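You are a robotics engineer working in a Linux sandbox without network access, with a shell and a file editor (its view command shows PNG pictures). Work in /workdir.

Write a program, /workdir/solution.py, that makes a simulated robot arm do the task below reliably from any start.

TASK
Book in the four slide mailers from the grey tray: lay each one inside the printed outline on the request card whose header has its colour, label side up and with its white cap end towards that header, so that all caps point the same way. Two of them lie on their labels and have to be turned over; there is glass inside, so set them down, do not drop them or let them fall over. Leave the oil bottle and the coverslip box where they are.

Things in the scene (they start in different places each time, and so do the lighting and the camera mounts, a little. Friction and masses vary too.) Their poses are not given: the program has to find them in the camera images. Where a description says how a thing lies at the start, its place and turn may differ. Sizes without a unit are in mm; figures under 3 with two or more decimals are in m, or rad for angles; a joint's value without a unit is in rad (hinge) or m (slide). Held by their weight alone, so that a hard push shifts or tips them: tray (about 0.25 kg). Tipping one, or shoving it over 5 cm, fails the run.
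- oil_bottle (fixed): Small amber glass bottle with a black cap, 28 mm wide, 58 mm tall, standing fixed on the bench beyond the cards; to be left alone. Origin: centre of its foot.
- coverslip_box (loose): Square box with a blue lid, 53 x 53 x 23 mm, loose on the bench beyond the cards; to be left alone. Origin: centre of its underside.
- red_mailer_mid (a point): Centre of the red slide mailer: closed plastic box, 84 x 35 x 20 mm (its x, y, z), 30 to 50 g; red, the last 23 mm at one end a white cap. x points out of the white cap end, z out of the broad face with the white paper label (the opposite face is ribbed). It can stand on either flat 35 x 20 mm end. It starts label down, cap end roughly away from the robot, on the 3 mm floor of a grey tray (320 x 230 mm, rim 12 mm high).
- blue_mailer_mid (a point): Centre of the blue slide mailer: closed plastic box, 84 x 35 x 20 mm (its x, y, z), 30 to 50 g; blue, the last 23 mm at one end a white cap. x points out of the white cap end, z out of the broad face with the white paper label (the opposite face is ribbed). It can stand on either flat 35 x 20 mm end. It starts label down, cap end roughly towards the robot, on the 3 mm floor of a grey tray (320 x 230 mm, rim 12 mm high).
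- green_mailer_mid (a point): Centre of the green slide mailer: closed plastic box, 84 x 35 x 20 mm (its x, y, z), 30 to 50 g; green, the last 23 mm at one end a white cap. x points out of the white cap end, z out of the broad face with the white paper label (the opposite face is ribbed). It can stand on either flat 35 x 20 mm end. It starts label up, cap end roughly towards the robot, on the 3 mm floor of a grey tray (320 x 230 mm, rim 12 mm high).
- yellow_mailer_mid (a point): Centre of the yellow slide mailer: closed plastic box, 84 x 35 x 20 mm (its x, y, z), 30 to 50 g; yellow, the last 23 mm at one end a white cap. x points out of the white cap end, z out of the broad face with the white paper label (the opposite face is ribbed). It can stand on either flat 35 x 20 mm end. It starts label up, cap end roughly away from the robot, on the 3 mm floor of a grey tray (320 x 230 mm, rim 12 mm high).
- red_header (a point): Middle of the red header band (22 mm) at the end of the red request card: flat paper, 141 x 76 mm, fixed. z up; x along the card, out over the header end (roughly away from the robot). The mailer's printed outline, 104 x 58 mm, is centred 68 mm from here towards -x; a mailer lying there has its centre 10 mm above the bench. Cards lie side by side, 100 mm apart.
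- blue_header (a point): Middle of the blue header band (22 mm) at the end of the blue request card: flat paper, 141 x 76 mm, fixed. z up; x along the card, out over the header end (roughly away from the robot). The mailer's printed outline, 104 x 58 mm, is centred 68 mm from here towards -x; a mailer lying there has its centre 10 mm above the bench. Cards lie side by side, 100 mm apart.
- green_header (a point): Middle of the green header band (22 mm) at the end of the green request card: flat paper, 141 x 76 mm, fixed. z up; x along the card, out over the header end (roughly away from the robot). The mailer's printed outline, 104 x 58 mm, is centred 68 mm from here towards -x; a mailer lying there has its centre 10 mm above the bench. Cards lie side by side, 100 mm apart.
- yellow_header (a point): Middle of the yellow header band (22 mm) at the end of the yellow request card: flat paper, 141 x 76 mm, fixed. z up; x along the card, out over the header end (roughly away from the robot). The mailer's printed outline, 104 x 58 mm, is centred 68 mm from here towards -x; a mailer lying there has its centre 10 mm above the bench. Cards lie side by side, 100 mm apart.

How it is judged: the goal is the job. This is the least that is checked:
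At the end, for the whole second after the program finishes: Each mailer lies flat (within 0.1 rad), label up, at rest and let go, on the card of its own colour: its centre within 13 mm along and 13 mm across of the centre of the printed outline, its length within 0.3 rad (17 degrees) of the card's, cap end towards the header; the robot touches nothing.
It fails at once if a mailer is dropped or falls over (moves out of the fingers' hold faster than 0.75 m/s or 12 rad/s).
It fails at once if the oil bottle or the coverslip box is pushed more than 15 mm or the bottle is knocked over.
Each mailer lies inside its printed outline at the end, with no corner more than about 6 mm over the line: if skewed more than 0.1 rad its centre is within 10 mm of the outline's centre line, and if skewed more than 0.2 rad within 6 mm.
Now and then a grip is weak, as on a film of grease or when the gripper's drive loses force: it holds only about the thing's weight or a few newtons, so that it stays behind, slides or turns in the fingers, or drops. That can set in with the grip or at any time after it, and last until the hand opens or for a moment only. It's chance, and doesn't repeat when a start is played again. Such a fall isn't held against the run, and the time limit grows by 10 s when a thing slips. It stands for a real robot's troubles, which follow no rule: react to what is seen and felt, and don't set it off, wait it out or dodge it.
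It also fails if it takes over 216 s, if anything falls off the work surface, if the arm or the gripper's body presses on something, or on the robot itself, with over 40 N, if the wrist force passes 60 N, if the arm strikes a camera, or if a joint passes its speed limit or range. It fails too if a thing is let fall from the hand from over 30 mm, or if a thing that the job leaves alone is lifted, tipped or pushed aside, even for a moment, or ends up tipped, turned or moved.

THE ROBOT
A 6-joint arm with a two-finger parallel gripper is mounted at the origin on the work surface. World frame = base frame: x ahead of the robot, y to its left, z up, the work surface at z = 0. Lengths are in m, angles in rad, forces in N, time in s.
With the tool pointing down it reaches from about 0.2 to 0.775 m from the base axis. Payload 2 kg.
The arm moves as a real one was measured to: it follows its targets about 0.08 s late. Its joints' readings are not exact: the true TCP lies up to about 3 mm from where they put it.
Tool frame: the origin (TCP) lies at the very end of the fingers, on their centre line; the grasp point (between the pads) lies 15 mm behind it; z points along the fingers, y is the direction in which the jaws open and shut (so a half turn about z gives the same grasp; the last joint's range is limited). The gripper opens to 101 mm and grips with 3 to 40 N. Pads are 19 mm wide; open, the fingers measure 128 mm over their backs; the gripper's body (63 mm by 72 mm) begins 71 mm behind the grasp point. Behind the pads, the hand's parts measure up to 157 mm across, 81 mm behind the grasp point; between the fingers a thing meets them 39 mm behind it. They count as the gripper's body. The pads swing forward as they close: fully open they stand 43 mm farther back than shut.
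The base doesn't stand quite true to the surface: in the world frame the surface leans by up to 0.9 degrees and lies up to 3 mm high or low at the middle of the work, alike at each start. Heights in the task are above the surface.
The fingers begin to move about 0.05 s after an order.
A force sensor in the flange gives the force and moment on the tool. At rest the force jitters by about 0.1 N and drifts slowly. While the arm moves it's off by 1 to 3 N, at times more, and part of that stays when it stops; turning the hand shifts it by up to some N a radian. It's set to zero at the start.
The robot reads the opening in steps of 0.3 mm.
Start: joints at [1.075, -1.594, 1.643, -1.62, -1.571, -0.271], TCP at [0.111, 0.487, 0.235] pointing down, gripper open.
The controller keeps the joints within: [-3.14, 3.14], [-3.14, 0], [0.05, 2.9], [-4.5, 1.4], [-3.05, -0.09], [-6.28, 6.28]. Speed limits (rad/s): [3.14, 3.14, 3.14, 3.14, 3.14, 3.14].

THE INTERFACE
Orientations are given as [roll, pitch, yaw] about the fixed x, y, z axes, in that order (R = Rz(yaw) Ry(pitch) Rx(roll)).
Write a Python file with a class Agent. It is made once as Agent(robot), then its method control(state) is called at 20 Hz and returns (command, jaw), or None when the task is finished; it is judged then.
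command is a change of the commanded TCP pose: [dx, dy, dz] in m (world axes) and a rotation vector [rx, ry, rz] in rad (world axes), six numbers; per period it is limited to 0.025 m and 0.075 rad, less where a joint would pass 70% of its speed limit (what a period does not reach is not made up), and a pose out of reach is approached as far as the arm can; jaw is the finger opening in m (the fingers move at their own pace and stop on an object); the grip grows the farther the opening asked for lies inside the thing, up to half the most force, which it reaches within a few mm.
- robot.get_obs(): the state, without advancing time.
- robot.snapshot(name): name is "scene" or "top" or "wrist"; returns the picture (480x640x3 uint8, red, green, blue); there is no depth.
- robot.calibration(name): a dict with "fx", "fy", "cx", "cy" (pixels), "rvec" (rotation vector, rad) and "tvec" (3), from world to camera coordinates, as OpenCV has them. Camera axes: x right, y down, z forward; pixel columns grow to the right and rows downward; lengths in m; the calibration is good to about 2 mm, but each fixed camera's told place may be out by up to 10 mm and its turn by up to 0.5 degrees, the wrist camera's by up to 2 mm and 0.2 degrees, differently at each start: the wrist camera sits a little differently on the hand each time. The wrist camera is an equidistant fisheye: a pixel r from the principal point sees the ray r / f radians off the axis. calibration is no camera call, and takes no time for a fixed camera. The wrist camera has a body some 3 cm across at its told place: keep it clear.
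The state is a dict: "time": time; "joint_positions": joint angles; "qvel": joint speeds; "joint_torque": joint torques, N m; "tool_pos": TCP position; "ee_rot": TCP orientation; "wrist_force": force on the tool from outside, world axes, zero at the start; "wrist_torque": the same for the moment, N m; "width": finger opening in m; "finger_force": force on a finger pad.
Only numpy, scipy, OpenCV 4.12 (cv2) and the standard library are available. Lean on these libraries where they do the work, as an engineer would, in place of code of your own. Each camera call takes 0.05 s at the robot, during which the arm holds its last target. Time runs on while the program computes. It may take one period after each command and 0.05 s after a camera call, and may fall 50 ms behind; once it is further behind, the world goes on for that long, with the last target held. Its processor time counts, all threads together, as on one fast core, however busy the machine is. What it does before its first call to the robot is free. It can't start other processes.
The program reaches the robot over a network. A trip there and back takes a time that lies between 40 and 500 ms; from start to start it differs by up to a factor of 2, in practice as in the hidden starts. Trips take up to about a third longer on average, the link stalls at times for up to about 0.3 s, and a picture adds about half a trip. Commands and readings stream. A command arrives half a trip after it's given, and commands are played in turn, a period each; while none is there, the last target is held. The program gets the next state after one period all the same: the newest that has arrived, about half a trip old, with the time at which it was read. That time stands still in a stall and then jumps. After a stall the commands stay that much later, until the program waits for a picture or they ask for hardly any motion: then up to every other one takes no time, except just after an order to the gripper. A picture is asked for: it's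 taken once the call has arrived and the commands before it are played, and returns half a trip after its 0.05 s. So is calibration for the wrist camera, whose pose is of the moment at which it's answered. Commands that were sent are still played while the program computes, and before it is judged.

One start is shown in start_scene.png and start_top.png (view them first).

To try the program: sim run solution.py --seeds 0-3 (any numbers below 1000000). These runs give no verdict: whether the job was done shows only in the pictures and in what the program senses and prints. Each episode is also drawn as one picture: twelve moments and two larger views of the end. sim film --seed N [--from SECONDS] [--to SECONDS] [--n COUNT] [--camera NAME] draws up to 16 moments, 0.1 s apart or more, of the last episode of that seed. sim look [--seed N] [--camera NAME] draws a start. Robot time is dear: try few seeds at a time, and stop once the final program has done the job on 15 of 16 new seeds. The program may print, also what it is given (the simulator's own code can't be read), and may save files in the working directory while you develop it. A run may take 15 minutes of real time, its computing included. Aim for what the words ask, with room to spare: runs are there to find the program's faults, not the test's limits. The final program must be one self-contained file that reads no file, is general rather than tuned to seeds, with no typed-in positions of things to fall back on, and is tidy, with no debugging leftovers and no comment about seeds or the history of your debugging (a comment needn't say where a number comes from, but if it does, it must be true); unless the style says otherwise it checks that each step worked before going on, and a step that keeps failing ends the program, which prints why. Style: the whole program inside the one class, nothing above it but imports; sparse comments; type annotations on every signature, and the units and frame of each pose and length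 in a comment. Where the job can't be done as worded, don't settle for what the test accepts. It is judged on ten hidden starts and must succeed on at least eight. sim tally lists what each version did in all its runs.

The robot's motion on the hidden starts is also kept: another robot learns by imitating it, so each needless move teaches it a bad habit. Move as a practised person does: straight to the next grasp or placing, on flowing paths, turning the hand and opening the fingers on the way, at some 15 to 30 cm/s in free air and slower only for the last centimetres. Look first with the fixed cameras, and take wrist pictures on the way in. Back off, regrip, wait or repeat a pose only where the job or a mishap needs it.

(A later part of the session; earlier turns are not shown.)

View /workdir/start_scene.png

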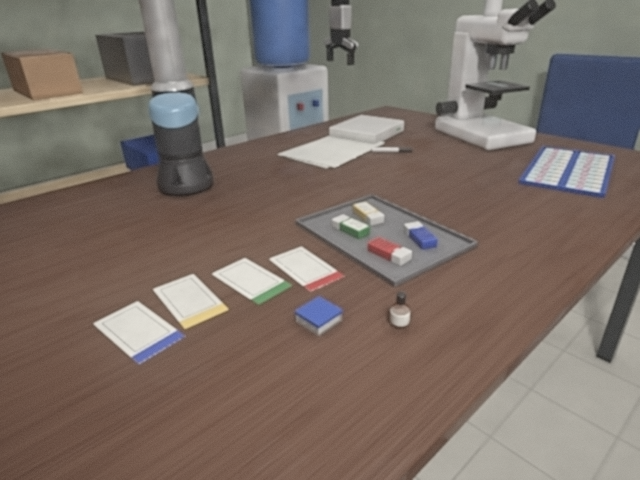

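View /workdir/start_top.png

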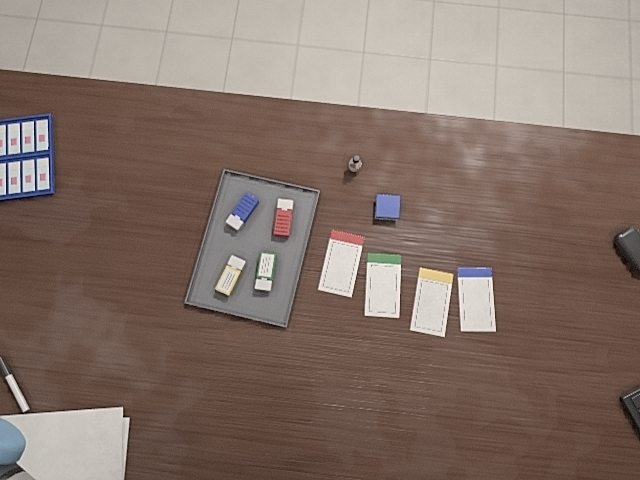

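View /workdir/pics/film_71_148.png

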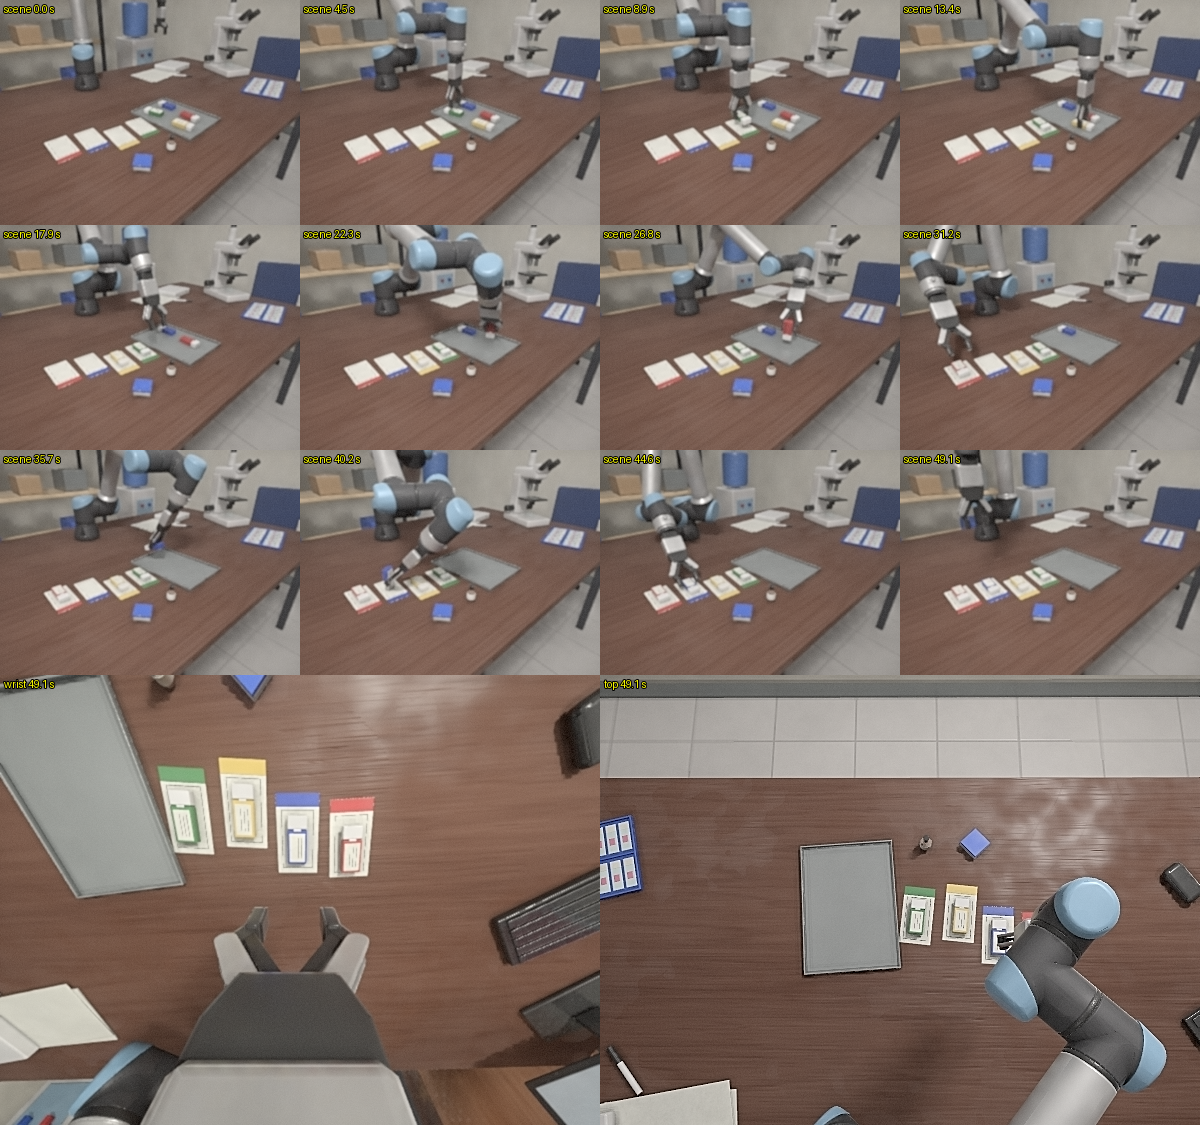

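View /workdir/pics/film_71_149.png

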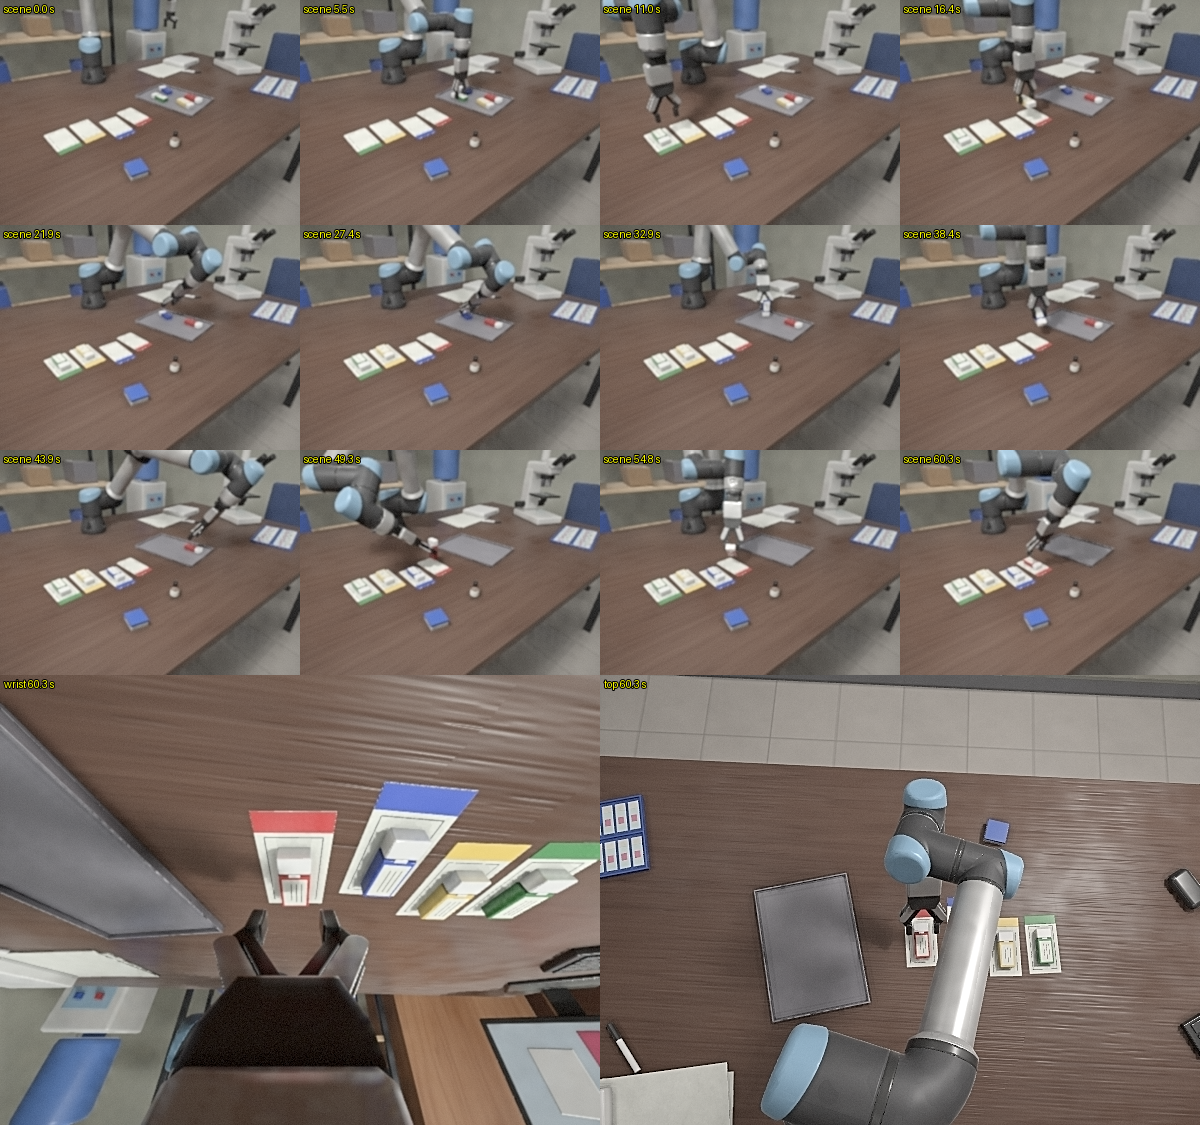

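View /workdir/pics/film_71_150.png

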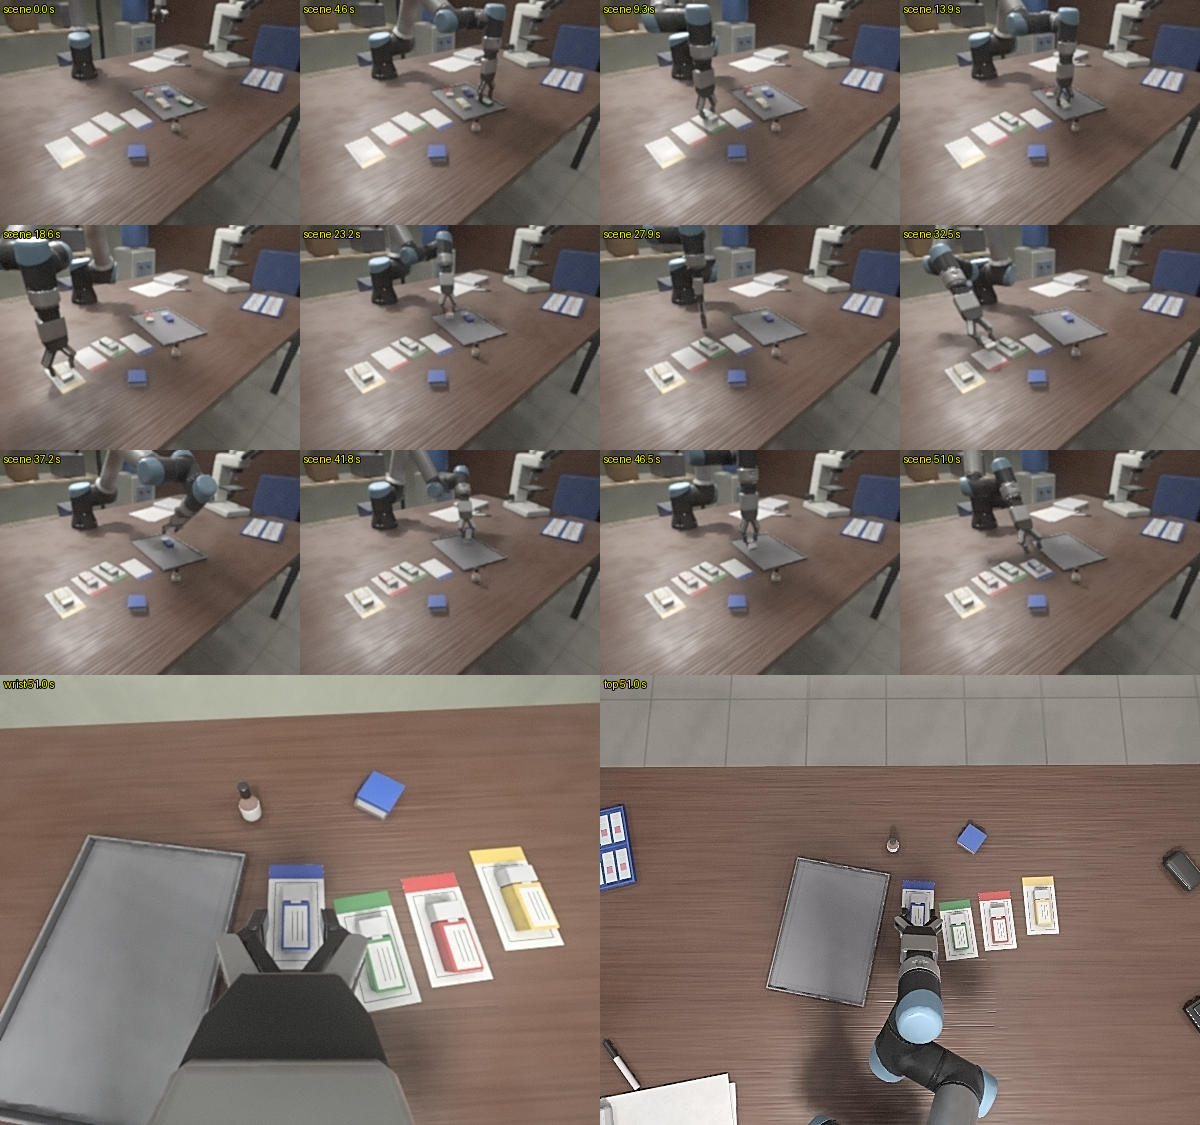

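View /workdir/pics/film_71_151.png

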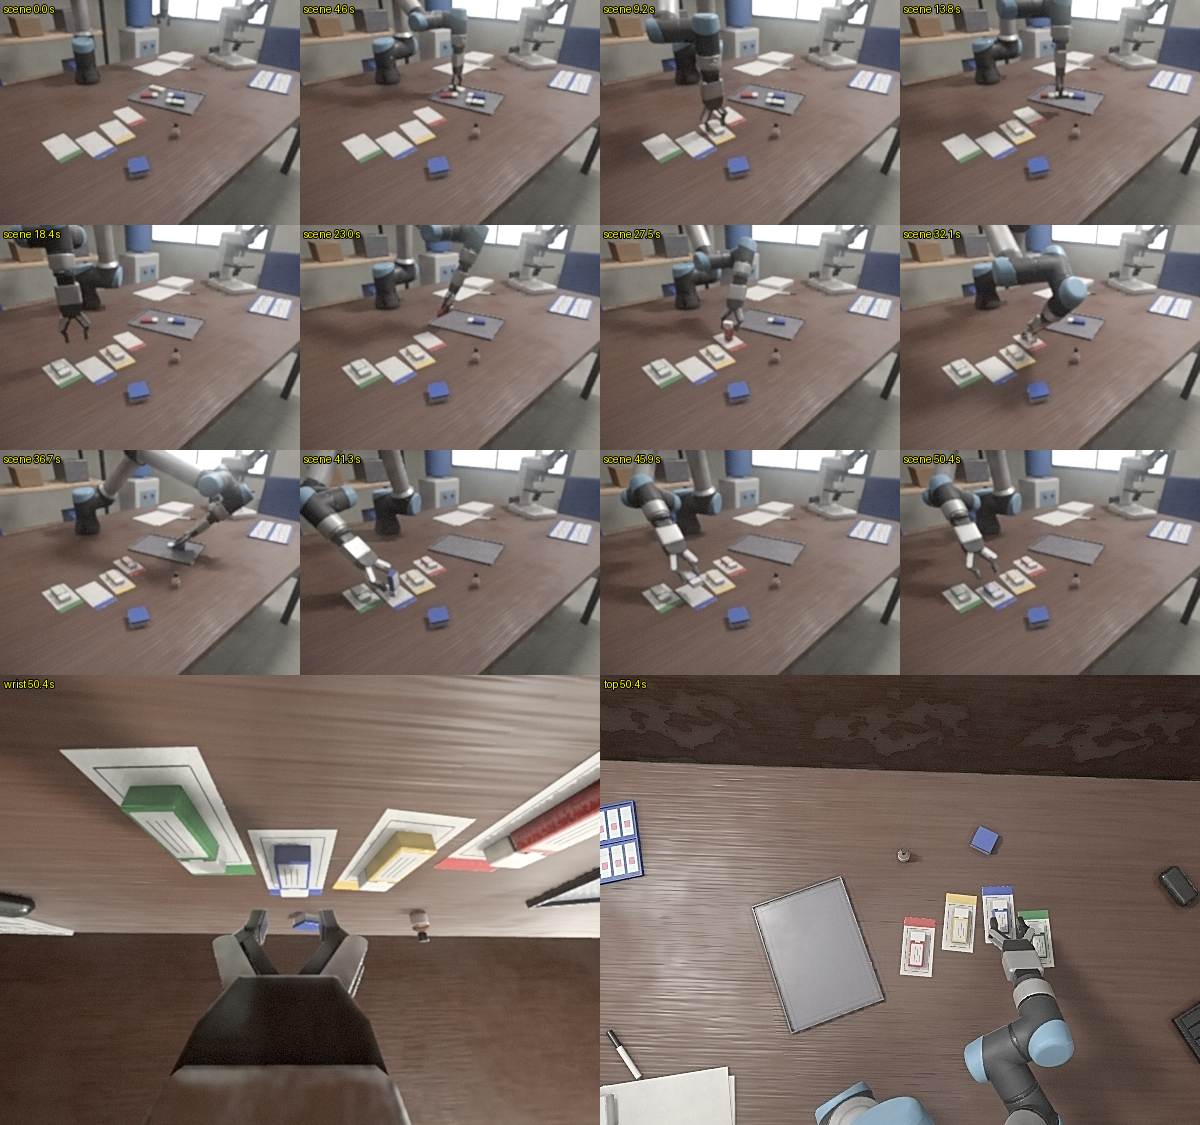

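```bash
cd /workdir && sim film --seed 148 --from 40 --to 47.5 --n 16 --camera wrist; sim film --seed 149 --from 21 --to 30 --n 16 --camera wrist; sim run solution.py --seeds 152-155
```

```text
picture: /workdir/pics/part_14_148.png
picture: /workdir/pics/part_15_149.png
seed 152: ran (70.75 s, 2.15 s of it while the program computed)
  peaks (forces smoothed over 0.04 s; joint_speed as a share of its limit): {'wrist_N': 54.32, 'joint_speed': 0.59}
  printed:
    The red mailer does not lie where it was put; looking for it
    The red mailer is not where it was expected; looking for it
    All four mailers are booked in
seed 153: ran (63.13 s, 2.32 s of it while the program computed)
  peaks (forces smoothed over 0.04 s; joint_speed as a share of its limit): {'wrist_N': 51.6, 'joint_speed': 0.59}
  printed:
    The red mailer has shifted in the fingers
    The red mailer has shifted in the fingers
    The red mailer has shifted in the fingers
    The red mailer was not gripped; looking for it
    All four mailers are booked in
seed 154: ran (49.34 s, 0.89 s of it while the program computed)
  peaks (forces smoothed over 0.04 s; joint_speed as a share of its limit): {'wrist_N': 15.36, 'joint_speed': 0.58}
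  printed:
    All four mailers are booked in
seed 155: ran (46.17 s, 0.42 s of it while the program computed)
  peaks (forces smoothed over 0.04 s; joint_speed as a share of its limit): {'wrist_N': 14.41, 'joint_speed': 0.57}
  printed:
    All four mailers are booked in
seed 152 drawn, picture: /workdir/pics/film_75_152.png
seed 153 drawn, picture: /workdir/pics/film_75_153.png
seed 154 drawn, picture: /workdir/pics/film_75_154.png
seed 155 drawn, picture: /workdir/pics/film_75_155.png
4 run
```

View /workdir/pics/film_75_152.png

View /workdir/pics/film_75_153.png

View /workdir/pics/film_75_154.png

View /workdir/pics/film_75_155.png

View /workdir/pics/part_14_148.png

View /workdir/pics/part_15_149.png

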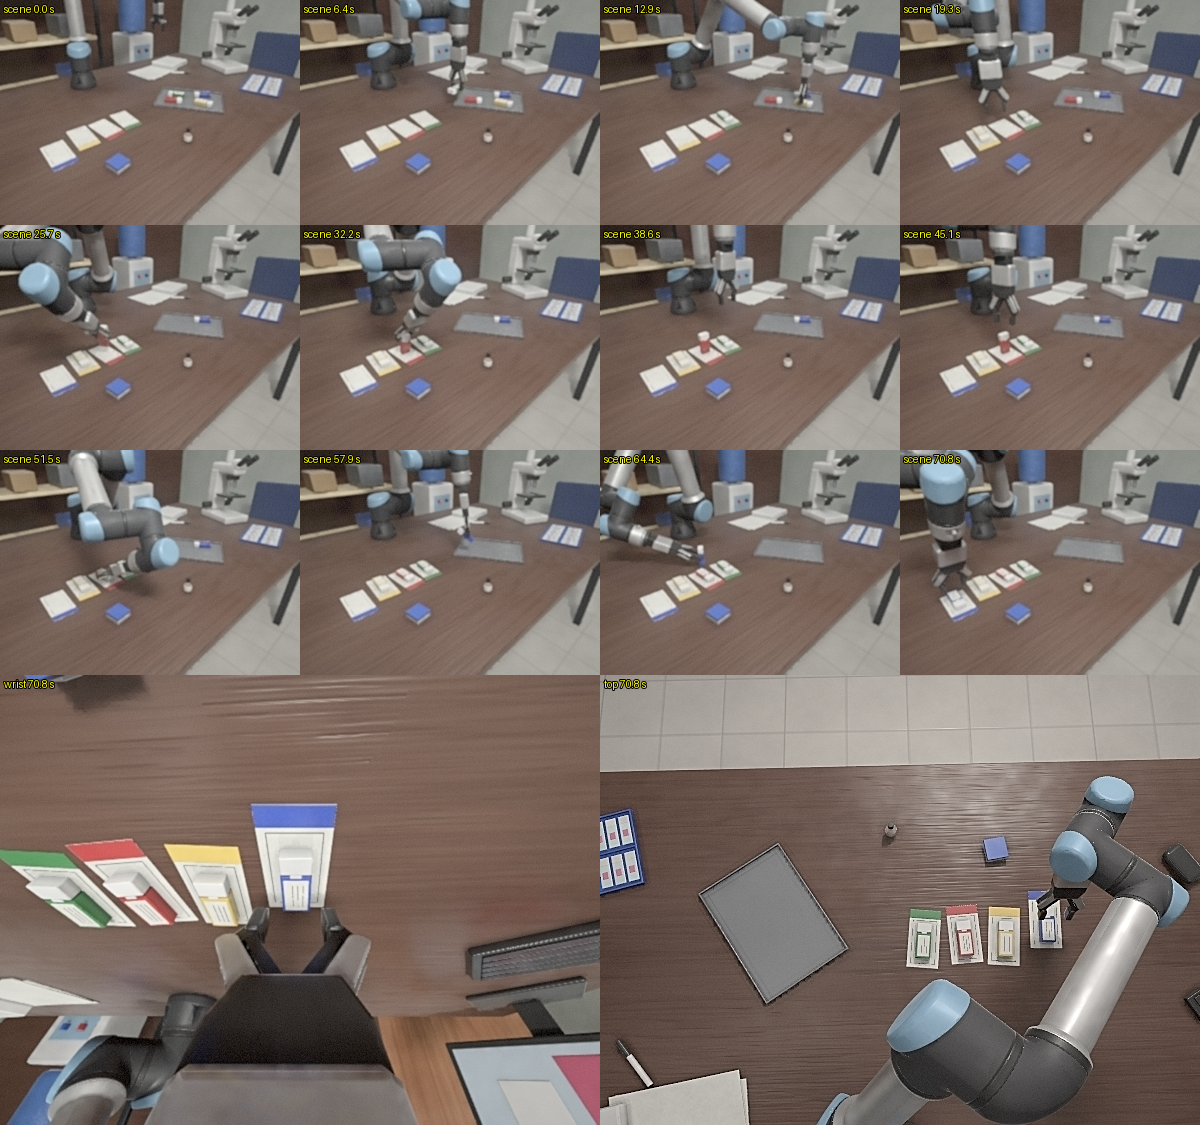

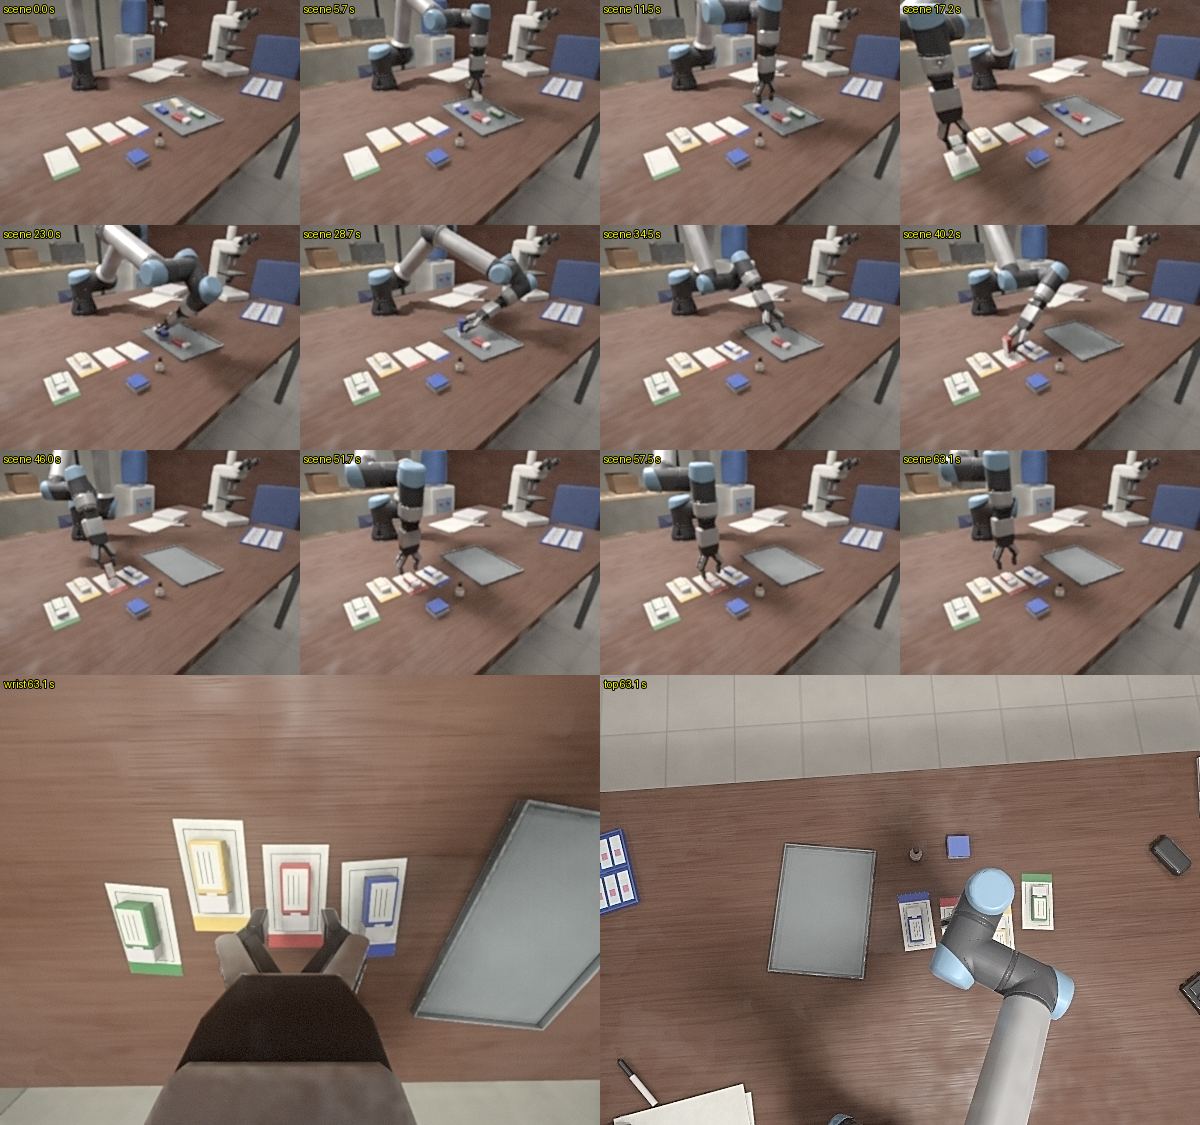

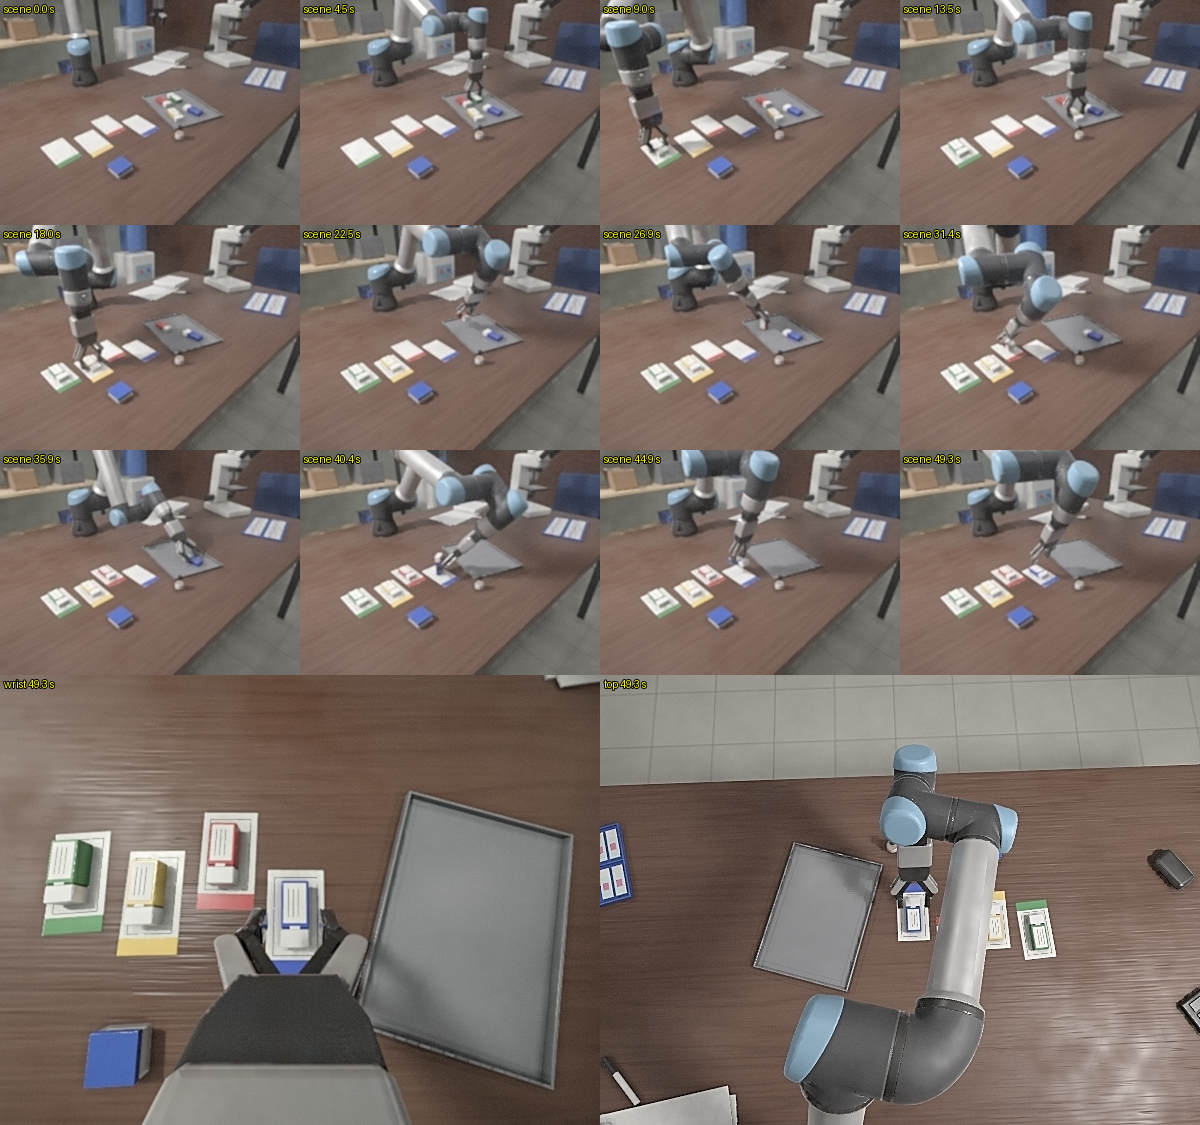

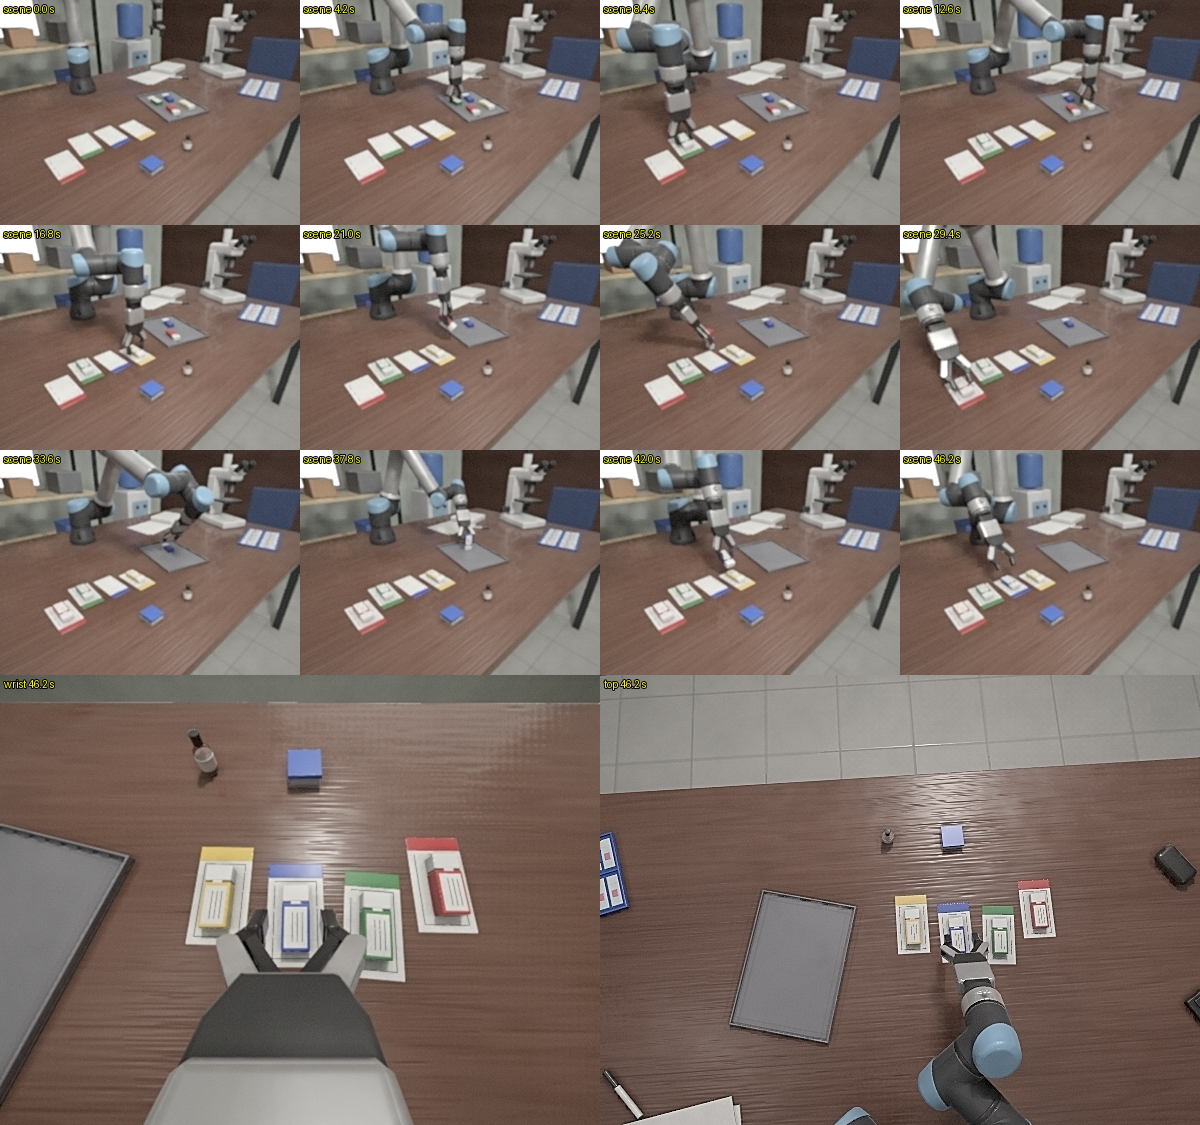

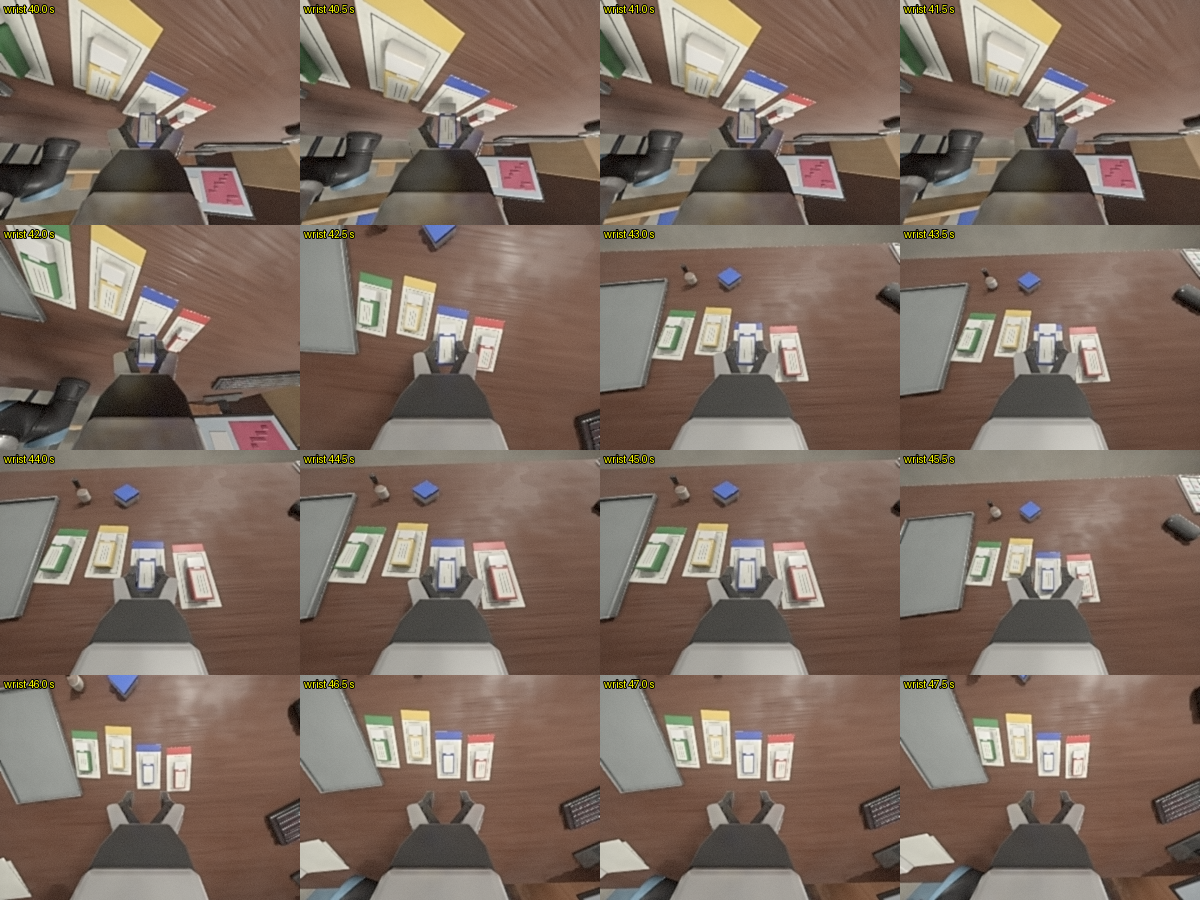

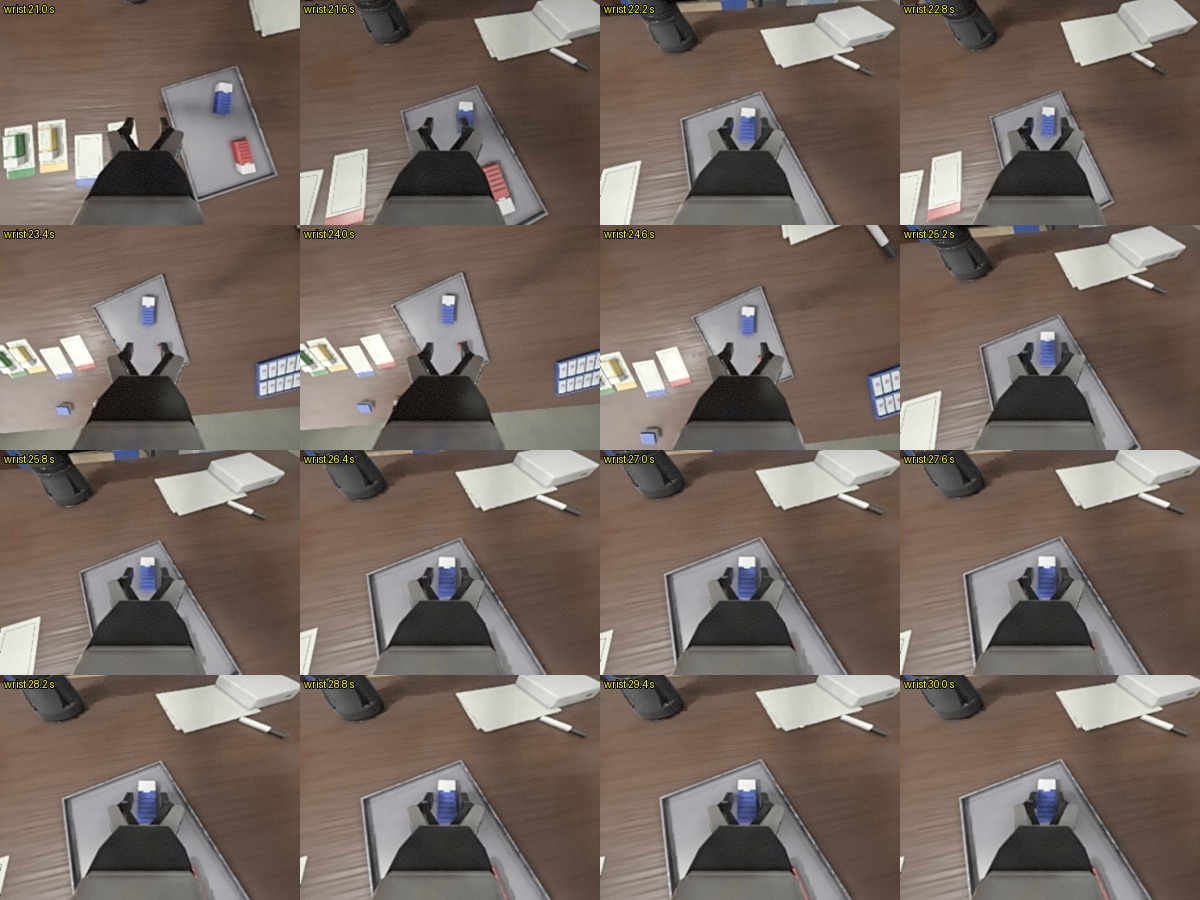

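```bash
cd /workdir && sim film --seed 153 --from 36 --to 46.5 --n 16 --camera wrist; sim film --seed 153 --from 38 --to 47 --n 16 --camera scene; sim film --seed 152 --from 28.5 --to 36 --n 16 --camera wrist; sim film --seed 152 --from 29 --to 52 --n 16 --camera scene
```

```text
picture: /workdir/pics/part_16_153.png
picture: /workdir/pics/part_17_153.png
picture: /workdir/pics/part_18_152.png
picture: /workdir/pics/part_19_152.png
```

View /workdir/pics/part_16_153.png

View /workdir/pics/part_17_153.png

View /workdir/pics/part_18_152.png

View /workdir/pics/part_19_152.png

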